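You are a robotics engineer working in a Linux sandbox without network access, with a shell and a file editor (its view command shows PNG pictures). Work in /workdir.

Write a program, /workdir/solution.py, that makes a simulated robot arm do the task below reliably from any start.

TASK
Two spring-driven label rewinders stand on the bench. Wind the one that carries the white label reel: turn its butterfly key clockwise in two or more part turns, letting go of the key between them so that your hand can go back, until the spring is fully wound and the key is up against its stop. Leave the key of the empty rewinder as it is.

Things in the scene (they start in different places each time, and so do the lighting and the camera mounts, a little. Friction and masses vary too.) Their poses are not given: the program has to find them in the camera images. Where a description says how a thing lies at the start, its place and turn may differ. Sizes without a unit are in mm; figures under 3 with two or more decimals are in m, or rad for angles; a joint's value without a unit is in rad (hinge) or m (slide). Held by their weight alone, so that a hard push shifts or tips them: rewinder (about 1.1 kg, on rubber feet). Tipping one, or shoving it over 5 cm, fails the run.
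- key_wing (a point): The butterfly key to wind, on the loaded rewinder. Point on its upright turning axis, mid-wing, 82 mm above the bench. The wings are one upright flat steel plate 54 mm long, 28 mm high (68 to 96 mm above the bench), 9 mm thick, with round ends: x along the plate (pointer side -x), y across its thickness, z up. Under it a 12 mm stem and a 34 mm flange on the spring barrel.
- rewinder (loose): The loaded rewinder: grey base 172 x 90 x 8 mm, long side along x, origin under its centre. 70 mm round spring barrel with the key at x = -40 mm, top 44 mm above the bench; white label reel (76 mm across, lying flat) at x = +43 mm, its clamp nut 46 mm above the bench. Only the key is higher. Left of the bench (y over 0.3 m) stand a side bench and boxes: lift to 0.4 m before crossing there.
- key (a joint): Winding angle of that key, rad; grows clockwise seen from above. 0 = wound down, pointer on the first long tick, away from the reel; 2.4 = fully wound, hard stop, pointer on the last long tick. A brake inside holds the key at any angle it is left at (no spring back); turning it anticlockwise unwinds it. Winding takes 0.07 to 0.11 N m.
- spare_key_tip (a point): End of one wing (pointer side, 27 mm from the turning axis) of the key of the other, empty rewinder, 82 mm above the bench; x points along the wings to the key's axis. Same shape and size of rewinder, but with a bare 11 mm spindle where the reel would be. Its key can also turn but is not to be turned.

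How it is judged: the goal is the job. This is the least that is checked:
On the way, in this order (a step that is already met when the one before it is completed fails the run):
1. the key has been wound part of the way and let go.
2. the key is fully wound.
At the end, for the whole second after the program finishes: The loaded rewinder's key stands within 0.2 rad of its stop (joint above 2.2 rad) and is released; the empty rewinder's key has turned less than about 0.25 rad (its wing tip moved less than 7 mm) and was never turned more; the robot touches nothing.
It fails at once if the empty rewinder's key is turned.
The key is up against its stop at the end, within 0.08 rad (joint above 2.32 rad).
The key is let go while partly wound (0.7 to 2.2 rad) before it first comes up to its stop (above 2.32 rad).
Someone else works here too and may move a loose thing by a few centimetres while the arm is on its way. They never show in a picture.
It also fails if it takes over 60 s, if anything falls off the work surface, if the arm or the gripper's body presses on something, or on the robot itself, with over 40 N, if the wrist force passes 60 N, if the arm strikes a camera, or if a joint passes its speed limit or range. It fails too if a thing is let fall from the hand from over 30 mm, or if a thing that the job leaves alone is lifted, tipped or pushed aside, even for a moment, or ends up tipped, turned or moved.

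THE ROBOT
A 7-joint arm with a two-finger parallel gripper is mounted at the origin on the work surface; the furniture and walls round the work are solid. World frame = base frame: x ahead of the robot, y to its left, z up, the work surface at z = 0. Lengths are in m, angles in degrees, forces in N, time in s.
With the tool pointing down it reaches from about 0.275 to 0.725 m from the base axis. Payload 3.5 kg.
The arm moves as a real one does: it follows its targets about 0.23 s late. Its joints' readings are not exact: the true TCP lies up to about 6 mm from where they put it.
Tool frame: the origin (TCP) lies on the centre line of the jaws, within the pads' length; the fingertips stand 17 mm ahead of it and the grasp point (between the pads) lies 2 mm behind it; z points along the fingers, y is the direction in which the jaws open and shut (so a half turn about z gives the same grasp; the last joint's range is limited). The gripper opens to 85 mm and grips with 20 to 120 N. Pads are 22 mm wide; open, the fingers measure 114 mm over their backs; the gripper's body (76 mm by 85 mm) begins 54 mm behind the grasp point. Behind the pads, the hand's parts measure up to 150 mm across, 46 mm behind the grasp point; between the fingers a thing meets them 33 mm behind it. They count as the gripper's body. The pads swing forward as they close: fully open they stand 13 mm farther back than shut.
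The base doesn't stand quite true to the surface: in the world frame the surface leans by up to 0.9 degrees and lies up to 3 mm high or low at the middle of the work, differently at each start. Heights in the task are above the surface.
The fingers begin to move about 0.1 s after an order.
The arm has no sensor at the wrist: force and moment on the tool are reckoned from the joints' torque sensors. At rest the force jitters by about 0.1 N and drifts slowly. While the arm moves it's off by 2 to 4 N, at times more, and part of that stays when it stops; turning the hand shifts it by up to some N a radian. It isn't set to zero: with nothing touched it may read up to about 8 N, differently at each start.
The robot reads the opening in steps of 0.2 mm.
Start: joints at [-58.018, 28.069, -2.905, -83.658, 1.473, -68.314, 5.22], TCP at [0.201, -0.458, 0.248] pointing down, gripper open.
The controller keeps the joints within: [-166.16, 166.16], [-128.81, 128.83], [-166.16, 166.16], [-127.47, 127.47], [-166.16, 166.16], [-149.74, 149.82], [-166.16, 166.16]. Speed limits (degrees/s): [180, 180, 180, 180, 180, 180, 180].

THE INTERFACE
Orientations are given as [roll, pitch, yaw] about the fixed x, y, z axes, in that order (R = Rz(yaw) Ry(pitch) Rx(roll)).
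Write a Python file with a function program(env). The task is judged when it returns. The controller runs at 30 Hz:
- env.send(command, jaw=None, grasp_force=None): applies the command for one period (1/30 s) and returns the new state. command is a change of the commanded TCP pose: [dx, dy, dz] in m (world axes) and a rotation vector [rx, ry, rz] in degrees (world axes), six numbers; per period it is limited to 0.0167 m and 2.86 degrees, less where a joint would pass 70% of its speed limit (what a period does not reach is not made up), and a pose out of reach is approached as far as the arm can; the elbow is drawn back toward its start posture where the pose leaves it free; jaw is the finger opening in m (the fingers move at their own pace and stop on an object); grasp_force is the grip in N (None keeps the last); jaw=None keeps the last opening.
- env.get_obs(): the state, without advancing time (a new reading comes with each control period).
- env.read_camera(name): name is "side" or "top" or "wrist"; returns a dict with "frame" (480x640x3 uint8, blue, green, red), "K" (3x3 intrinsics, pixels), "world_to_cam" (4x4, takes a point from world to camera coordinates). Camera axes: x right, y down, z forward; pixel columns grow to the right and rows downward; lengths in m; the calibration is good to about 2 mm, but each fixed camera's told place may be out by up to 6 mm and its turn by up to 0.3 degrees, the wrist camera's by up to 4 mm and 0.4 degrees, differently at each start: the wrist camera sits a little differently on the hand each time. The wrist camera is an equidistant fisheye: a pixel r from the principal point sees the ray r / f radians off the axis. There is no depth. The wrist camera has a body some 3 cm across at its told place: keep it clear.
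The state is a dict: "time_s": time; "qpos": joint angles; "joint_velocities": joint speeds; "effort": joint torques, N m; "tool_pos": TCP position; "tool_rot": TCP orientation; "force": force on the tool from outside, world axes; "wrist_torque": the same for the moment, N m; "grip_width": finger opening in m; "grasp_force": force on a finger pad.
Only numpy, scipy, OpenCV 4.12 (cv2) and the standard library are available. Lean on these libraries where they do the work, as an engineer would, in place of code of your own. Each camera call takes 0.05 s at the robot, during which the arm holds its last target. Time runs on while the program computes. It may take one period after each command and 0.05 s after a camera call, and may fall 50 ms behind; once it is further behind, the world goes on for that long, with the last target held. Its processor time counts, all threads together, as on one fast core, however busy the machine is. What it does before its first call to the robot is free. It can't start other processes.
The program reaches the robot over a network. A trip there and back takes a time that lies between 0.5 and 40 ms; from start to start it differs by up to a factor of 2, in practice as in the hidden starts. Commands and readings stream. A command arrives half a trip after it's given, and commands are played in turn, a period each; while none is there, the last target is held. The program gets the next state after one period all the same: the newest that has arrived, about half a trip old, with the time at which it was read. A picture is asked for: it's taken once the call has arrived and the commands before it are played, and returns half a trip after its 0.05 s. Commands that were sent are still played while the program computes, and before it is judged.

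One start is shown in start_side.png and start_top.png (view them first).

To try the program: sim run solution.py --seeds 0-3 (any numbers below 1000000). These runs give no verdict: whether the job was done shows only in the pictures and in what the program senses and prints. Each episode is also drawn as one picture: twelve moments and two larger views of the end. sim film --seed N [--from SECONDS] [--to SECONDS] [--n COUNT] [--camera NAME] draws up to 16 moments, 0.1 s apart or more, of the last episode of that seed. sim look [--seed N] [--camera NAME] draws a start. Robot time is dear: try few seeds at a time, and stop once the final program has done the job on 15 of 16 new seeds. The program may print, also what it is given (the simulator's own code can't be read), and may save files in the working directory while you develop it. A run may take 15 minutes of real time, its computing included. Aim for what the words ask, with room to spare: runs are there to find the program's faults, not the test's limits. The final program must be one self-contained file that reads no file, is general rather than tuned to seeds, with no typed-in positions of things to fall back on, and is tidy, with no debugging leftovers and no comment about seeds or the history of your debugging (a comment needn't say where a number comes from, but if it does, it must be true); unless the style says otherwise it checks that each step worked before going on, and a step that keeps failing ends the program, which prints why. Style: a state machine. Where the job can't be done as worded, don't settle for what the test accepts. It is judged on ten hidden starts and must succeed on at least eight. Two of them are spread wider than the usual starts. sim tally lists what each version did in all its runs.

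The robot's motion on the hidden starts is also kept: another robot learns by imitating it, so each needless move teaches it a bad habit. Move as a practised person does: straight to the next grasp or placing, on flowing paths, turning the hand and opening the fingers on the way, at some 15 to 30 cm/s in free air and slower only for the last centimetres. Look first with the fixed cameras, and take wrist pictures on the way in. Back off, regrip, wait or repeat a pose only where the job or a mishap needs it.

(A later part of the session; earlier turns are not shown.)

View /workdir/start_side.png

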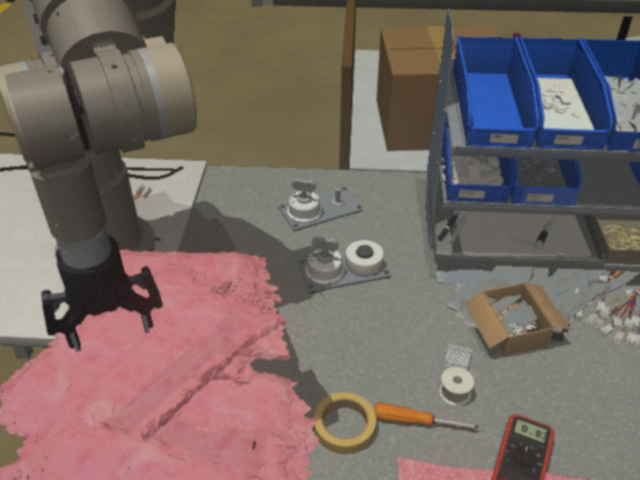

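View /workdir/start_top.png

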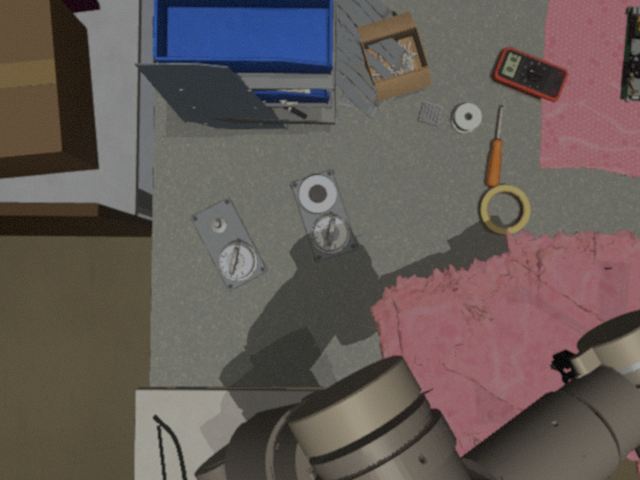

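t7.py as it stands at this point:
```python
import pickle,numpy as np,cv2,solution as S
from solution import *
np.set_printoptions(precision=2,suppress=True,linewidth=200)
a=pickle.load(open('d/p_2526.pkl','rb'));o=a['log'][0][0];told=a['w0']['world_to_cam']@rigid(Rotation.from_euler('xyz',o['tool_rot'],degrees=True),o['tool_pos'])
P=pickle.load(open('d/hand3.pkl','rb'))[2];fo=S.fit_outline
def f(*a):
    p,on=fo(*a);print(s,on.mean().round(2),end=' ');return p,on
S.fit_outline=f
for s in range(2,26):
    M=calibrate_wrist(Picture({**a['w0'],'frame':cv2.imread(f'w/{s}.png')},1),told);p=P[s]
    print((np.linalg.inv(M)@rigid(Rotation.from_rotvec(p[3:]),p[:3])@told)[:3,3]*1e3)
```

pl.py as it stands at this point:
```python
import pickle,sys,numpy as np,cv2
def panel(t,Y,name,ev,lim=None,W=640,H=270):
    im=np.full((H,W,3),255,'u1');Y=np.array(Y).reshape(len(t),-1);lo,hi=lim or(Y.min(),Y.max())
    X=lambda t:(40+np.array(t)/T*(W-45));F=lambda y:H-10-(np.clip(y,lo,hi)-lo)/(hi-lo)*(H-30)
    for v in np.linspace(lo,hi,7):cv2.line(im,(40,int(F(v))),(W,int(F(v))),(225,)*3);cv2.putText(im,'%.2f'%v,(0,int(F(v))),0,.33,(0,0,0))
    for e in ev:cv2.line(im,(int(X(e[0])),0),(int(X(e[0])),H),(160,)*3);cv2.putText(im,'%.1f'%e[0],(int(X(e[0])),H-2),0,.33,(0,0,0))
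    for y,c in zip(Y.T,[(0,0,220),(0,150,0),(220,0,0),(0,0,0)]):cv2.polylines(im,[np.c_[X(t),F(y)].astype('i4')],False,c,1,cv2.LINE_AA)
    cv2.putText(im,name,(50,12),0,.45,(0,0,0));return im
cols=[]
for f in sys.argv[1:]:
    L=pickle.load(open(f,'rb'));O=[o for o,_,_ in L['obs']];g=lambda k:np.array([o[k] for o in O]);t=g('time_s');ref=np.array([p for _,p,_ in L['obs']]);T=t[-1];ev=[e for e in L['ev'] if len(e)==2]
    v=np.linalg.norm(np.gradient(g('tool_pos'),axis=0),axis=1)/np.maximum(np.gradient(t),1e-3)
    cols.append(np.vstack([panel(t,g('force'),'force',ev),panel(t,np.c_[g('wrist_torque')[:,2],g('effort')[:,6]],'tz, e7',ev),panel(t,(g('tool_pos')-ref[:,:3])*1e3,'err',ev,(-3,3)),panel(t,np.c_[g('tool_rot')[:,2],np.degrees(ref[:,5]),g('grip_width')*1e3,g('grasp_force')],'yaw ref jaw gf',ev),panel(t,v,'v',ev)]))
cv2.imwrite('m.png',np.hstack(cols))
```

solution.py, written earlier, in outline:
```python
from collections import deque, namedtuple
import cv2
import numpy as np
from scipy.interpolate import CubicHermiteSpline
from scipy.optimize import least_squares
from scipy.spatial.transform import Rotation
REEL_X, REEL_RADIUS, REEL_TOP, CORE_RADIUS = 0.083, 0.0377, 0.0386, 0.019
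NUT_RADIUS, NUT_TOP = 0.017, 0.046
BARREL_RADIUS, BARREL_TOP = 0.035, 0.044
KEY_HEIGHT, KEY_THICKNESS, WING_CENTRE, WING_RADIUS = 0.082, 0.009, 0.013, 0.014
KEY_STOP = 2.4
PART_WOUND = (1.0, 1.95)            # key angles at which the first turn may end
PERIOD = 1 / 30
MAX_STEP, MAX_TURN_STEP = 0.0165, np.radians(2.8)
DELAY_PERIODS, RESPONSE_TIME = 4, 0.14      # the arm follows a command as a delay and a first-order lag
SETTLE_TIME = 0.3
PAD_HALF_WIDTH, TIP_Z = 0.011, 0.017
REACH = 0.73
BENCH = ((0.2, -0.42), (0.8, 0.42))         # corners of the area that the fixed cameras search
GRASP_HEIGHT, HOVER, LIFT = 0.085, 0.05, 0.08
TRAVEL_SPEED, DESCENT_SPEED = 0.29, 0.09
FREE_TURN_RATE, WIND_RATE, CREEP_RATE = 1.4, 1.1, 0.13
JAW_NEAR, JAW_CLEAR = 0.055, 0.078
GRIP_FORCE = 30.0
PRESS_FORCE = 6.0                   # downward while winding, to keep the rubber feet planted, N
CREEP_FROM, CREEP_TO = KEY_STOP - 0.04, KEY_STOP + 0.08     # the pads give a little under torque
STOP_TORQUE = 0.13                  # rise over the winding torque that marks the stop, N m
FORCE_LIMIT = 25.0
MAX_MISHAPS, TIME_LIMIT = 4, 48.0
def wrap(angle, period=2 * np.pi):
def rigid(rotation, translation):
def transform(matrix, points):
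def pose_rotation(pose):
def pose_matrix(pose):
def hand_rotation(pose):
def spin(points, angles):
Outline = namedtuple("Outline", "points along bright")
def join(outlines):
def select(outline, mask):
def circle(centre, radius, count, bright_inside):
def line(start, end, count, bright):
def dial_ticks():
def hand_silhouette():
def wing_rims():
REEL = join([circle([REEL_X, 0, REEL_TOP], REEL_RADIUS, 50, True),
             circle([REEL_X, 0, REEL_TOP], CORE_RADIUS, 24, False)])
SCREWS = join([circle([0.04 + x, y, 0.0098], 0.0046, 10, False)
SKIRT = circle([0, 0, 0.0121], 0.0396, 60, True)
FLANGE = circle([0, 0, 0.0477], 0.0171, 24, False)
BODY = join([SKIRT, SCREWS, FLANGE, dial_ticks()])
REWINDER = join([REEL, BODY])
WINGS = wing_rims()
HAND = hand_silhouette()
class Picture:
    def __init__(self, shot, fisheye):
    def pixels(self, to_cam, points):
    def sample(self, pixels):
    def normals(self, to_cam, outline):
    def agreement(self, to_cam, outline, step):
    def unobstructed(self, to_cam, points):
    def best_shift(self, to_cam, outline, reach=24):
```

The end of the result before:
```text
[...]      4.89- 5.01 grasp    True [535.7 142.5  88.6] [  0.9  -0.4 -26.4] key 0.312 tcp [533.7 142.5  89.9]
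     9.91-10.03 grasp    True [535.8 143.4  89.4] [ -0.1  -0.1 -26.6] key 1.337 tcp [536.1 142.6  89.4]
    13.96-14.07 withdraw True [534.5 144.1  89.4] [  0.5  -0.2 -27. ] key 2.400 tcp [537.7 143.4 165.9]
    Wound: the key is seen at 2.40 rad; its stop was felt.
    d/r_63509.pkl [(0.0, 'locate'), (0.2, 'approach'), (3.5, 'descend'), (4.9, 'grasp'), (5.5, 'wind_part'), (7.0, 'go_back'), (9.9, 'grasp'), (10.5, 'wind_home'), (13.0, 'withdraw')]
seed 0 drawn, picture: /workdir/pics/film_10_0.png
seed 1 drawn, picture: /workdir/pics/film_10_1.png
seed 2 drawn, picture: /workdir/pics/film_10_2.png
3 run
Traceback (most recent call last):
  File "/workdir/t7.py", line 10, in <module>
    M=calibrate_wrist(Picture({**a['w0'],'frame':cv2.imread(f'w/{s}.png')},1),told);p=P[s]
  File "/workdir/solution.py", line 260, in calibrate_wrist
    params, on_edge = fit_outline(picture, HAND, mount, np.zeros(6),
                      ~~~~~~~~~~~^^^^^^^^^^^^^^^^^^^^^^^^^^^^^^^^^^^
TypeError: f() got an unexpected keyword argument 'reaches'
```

```bash
cd /workdir; sed -i 's/def f(\*a):/def f(*a,**k):/; s/fo(\*a)/fo(*a,**k)/' t7.py; python3 t7.py; python3 pl.py d/r_50057.pkl d/r_90029.pkl d/r_63509.pkl
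```

View /workdir/m.png

View /workdir/pics/film_10_2.png

```text
2 0.91 [-0.04 -0.    0.  ]
3 0.89 [-0.1  -0.   -0.03]
4 0.85 [-0.03  0.01 -0.02]
5 0.91 [-0.02  0.01 -0.02]
6 0.9 [-0.04 -0.   -0.01]
7 0.91 [-0.07  0.01 -0.02]
8 0.94 [-0.04  0.01 -0.02]
9 0.89 [-0.11  0.01 -0.03]
10 0.92 [-0.05 -0.01 -0.06]
11 0.93 [-0.02 -0.03 -0.03]
12 0.91 [-0.   -0.03 -0.04]
13 0.96 [-0.01  0.   -0.04]
14 0.92 [-0.09 -0.02 -0.01]
15 0.94 [-0.04  0.   -0.03]
16 0.9 [-0.04 -0.02 -0.  ]
17 0.93 [-0.05 -0.   -0.02]
18 0.92 [-0.07  0.   -0.03]
19 0.91 [-0.09 -0.01 -0.05]
20 0.89 [-0.02  0.01 -0.  ]
21 0.86 [-0.02 -0.01 -0.01]
22 0.89 [-0.09 -0.   -0.05]
23 0.92 [-0.02  0.02 -0.01]
24 0.89 [-0.07 -0.01 -0.01]
25 0.88 [-0.09  0.04 -0.02]
```

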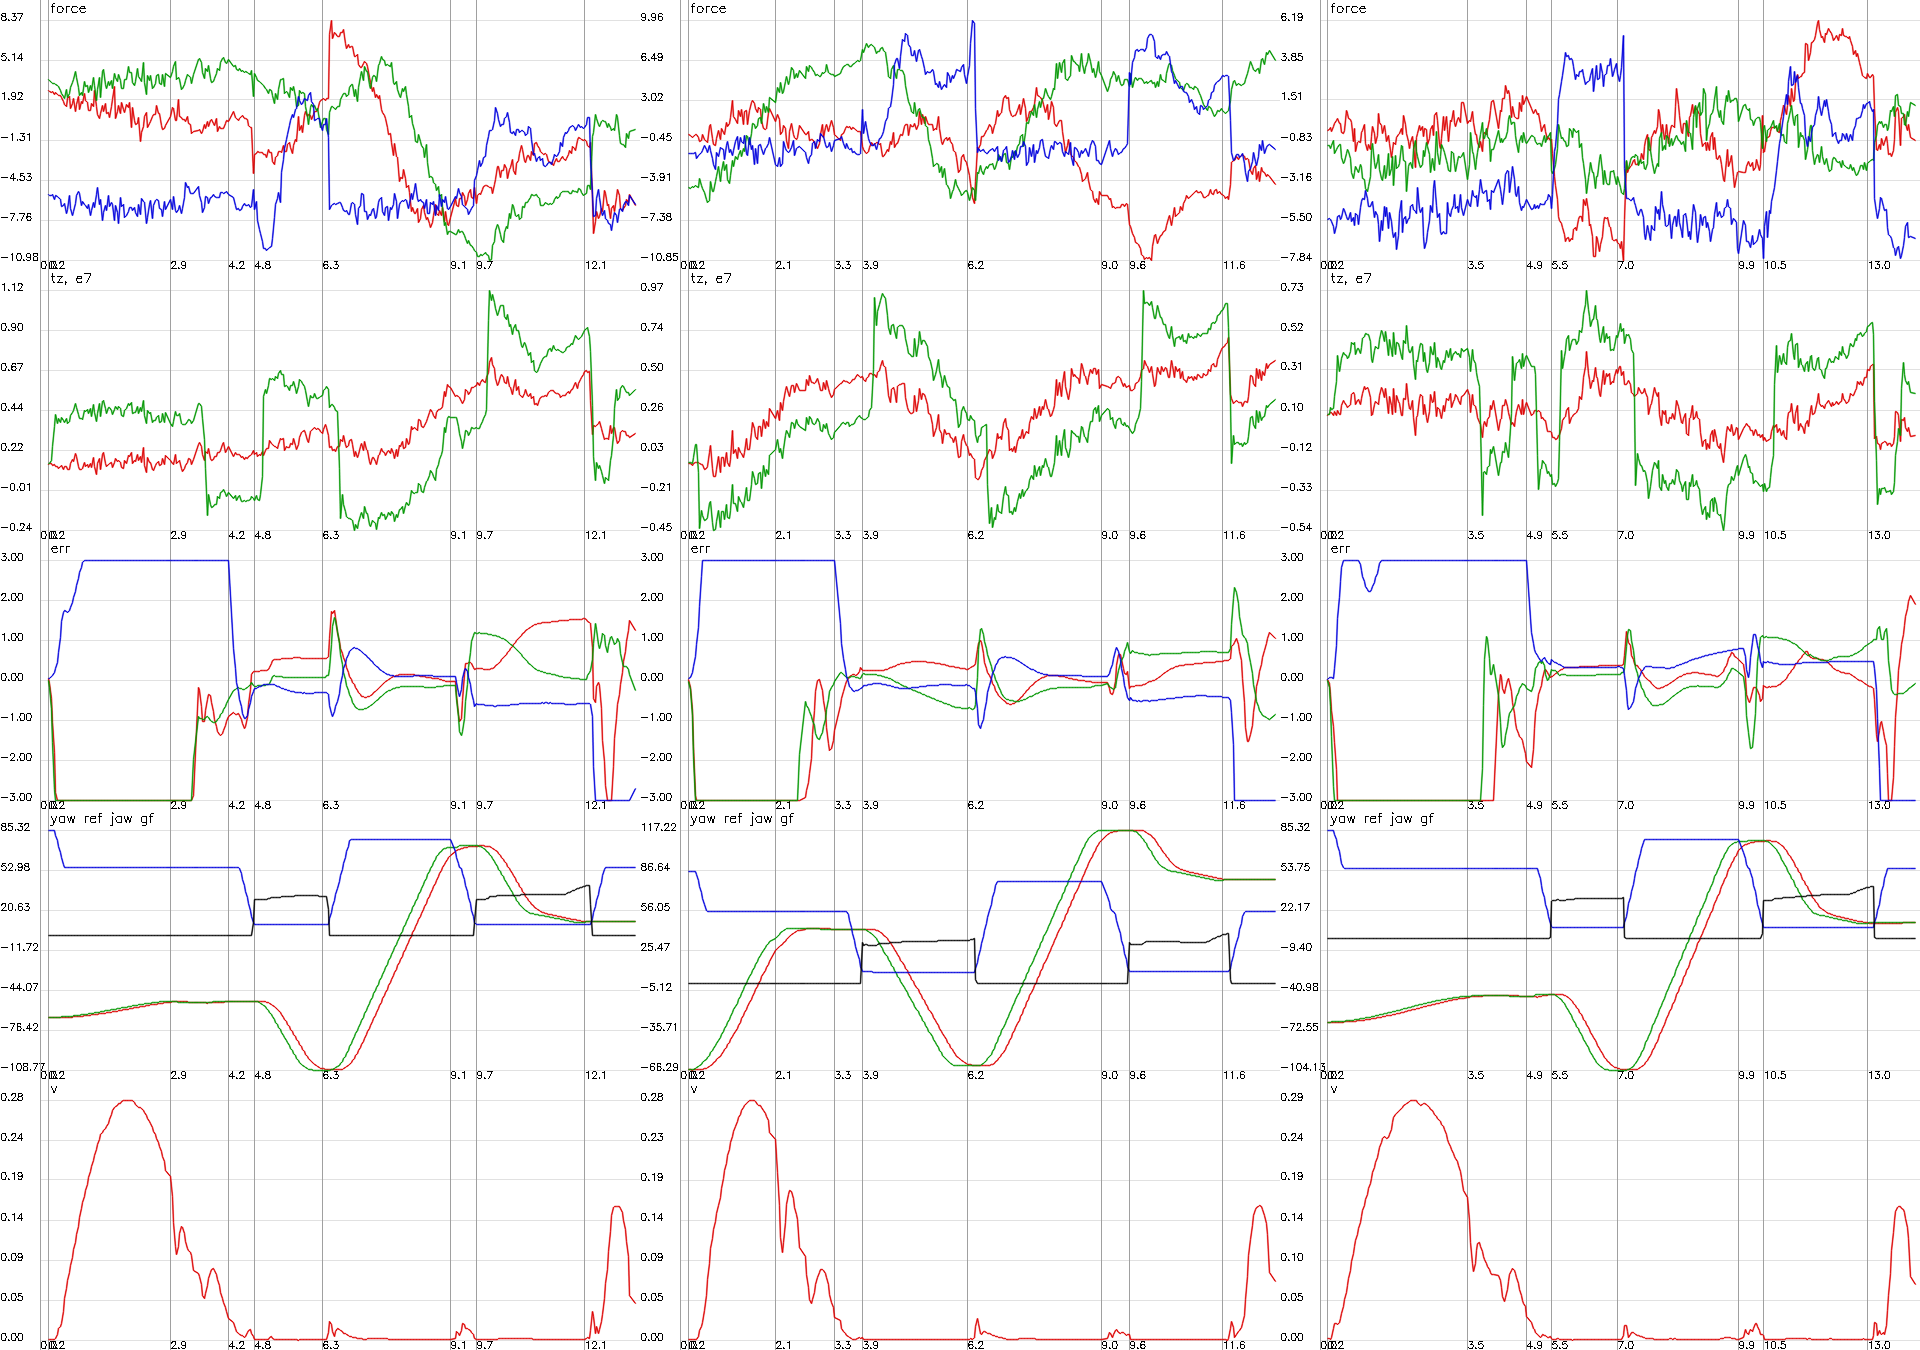

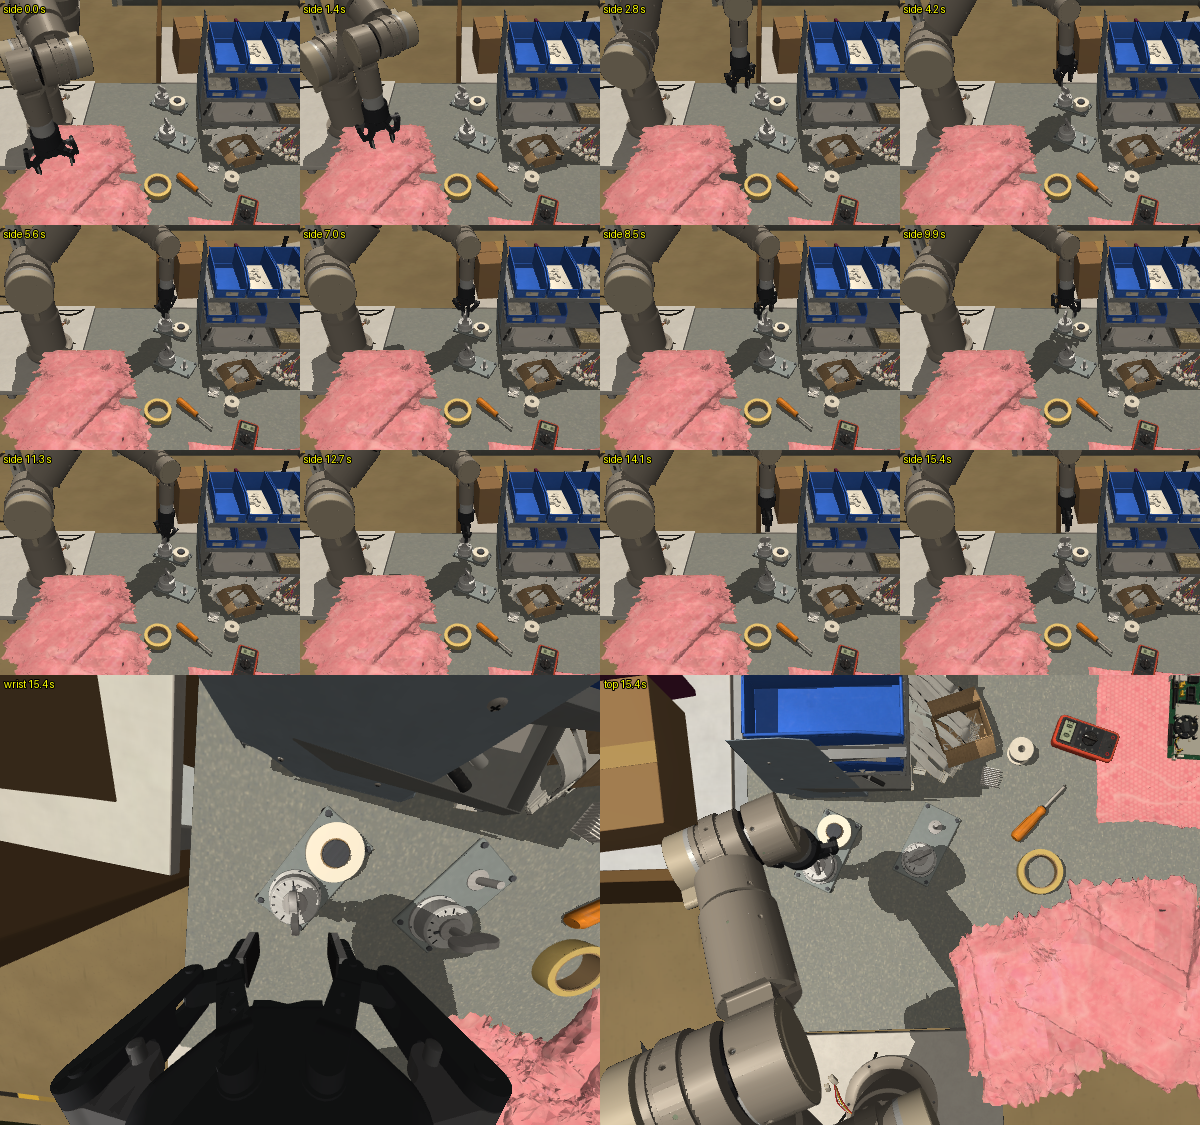

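```bash
cd /workdir; cat > st.py <<'E'
import pickle,sys,numpy as np
np.set_printoptions(precision=2,suppress=True,linewidth=220)
for f in sys.argv[1:]:
    L=pickle.load(open(f,'rb'));t0=[e[0] for e in L['ev'] if e[1]=='wind_home'][0];t1=[e[0] for e in L['ev'] if e[1]=='withdraw'][0];rw=[e for e in L['ev'] if e[1]=='look=' and e[0]<t0][-1][3]
    O=[x[0] for x in L['obs'] if t1-1.5<x[0]['time_s']<t1+.01][::-3][::-1]
    print(f);print(np.array([[(rw[5]-np.radians(o['tool_rot'][2]))%np.pi,o['wrist_torque'][2],o['grasp_force']] for o in O]).T)
E
python3 st.py d/r_50057.pkl d/r_90029.pkl d/r_63509.pkl
cat > t10.py <<'E'
import pickle,sys,numpy as np,cv2,time
from solution import *
cv2.setNumThreads(1);np.set_printoptions(precision=1,suppress=True,linewidth=200);rng=np.random.default_rng(0);T=[]
for f in sys.argv[1:]:
    L=pickle.load(open(f,'rb'));out=[]
    for e in [e for e in L['ev'] if e[1]=='look=' and e[2]]:
        _,c,o=L['cams'][e[7]];pic=Picture(c,1);pic.world_to_cam=e[6]@pic.world_to_cam;pic.tool_to_cam=e[5];pic.opening=o['grip_width'];n=[0,0,0,0]
        for k in range(16):
            g=e[3]+rng.normal(size=6)*[1,1,.1,0,0,5]*(.006 if k<8 else .025);t=time.time();p=refine_rewinder(pic,g);T.append(time.time()-t);w=0
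            if p is None:
                reel=transform(pose_matrix(g),np.array([REEL_X,0,0]));r=find_rewinder(pic,reel-.14,reel+.14);p=None if r is None else refine_rewinder(pic,r);w=1
            if p is None:n[2]+=1
            elif np.linalg.norm(transform(pose_matrix(p),np.array([0,0,.085]))-transform(pose_matrix(e[3]),np.array([0,0,.085])))>.001 or abs(wrap(p[5]-e[3][5]))>.01:n[3]+=1;print('  wrong',round(e[0],1),w,(p-e[3])[:3]*1e3,np.degrees(p-e[3])[3:])
            else:n[w]+=1
        out.append(n)
    print(f,out)
print(np.mean(T),max(T))
E
OMP_NUM_THREADS=1 python3 t10.py d/r_50057.pkl d/r_90029.pkl d/r_63509.pkl
```

```text
d/r_50057.pkl
[[ 2.01  2.11  2.2   2.27  2.32  2.34  2.37  2.38  2.4   2.41  2.42  2.43  2.45  2.46  2.47]
 [ 0.52  0.56  0.53  0.48  0.5   0.52  0.54  0.55  0.53  0.52  0.54  0.56  0.6   0.61  0.66]
 [32.78 32.92 33.04 33.1  33.12 33.11 33.12 33.15 33.21 33.27 33.93 35.5  37.08 38.66 39.84]]
d/r_90029.pkl
[[ 1.99  2.08  2.17  2.24  2.3   2.33  2.36  2.37  2.39  2.4   2.42  2.43  2.44  2.46  2.47]
 [ 0.52  0.52  0.51  0.56  0.52  0.45  0.44  0.45  0.46  0.47  0.48  0.51  0.54  0.56  0.64]
 [31.84 31.83 31.8  31.74 31.66 31.57 31.5  31.49 31.44 31.46 31.52 32.34 33.92 35.55 37.04]]
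d/r_63509.pkl
[[ 2.01  2.11  2.2   2.27  2.32  2.35  2.37  2.38  2.4   2.41  2.42  2.43  2.45  2.46  2.47]
 [ 0.01  0.07  0.15  0.11  0.12  0.13  0.12  0.13  0.18  0.13  0.18  0.2   0.23  0.24  0.31]
 [33.36 33.65 33.89 34.07 34.13 34.12 34.07 34.04 34.04 34.06 34.98 36.26 37.65 39.06 40.11]]
d/r_50057.pkl [[8, 8, 0, 0], [11, 5, 0, 0], [8, 8, 0, 0], [9, 7, 0, 0], [8, 8, 0, 0]]
d/r_90029.pkl [[10, 6, 0, 0], [8, 8, 0, 0], [10, 6, 0, 0], [11, 5, 0, 0], [9, 7, 0, 0]]
d/r_63509.pkl [[11, 5, 0, 0], [9, 7, 0, 0], [8, 8, 0, 0], [8, 8, 0, 0], [8, 8, 0, 0]]
0.02466418147087097 0.031487464904785156
```

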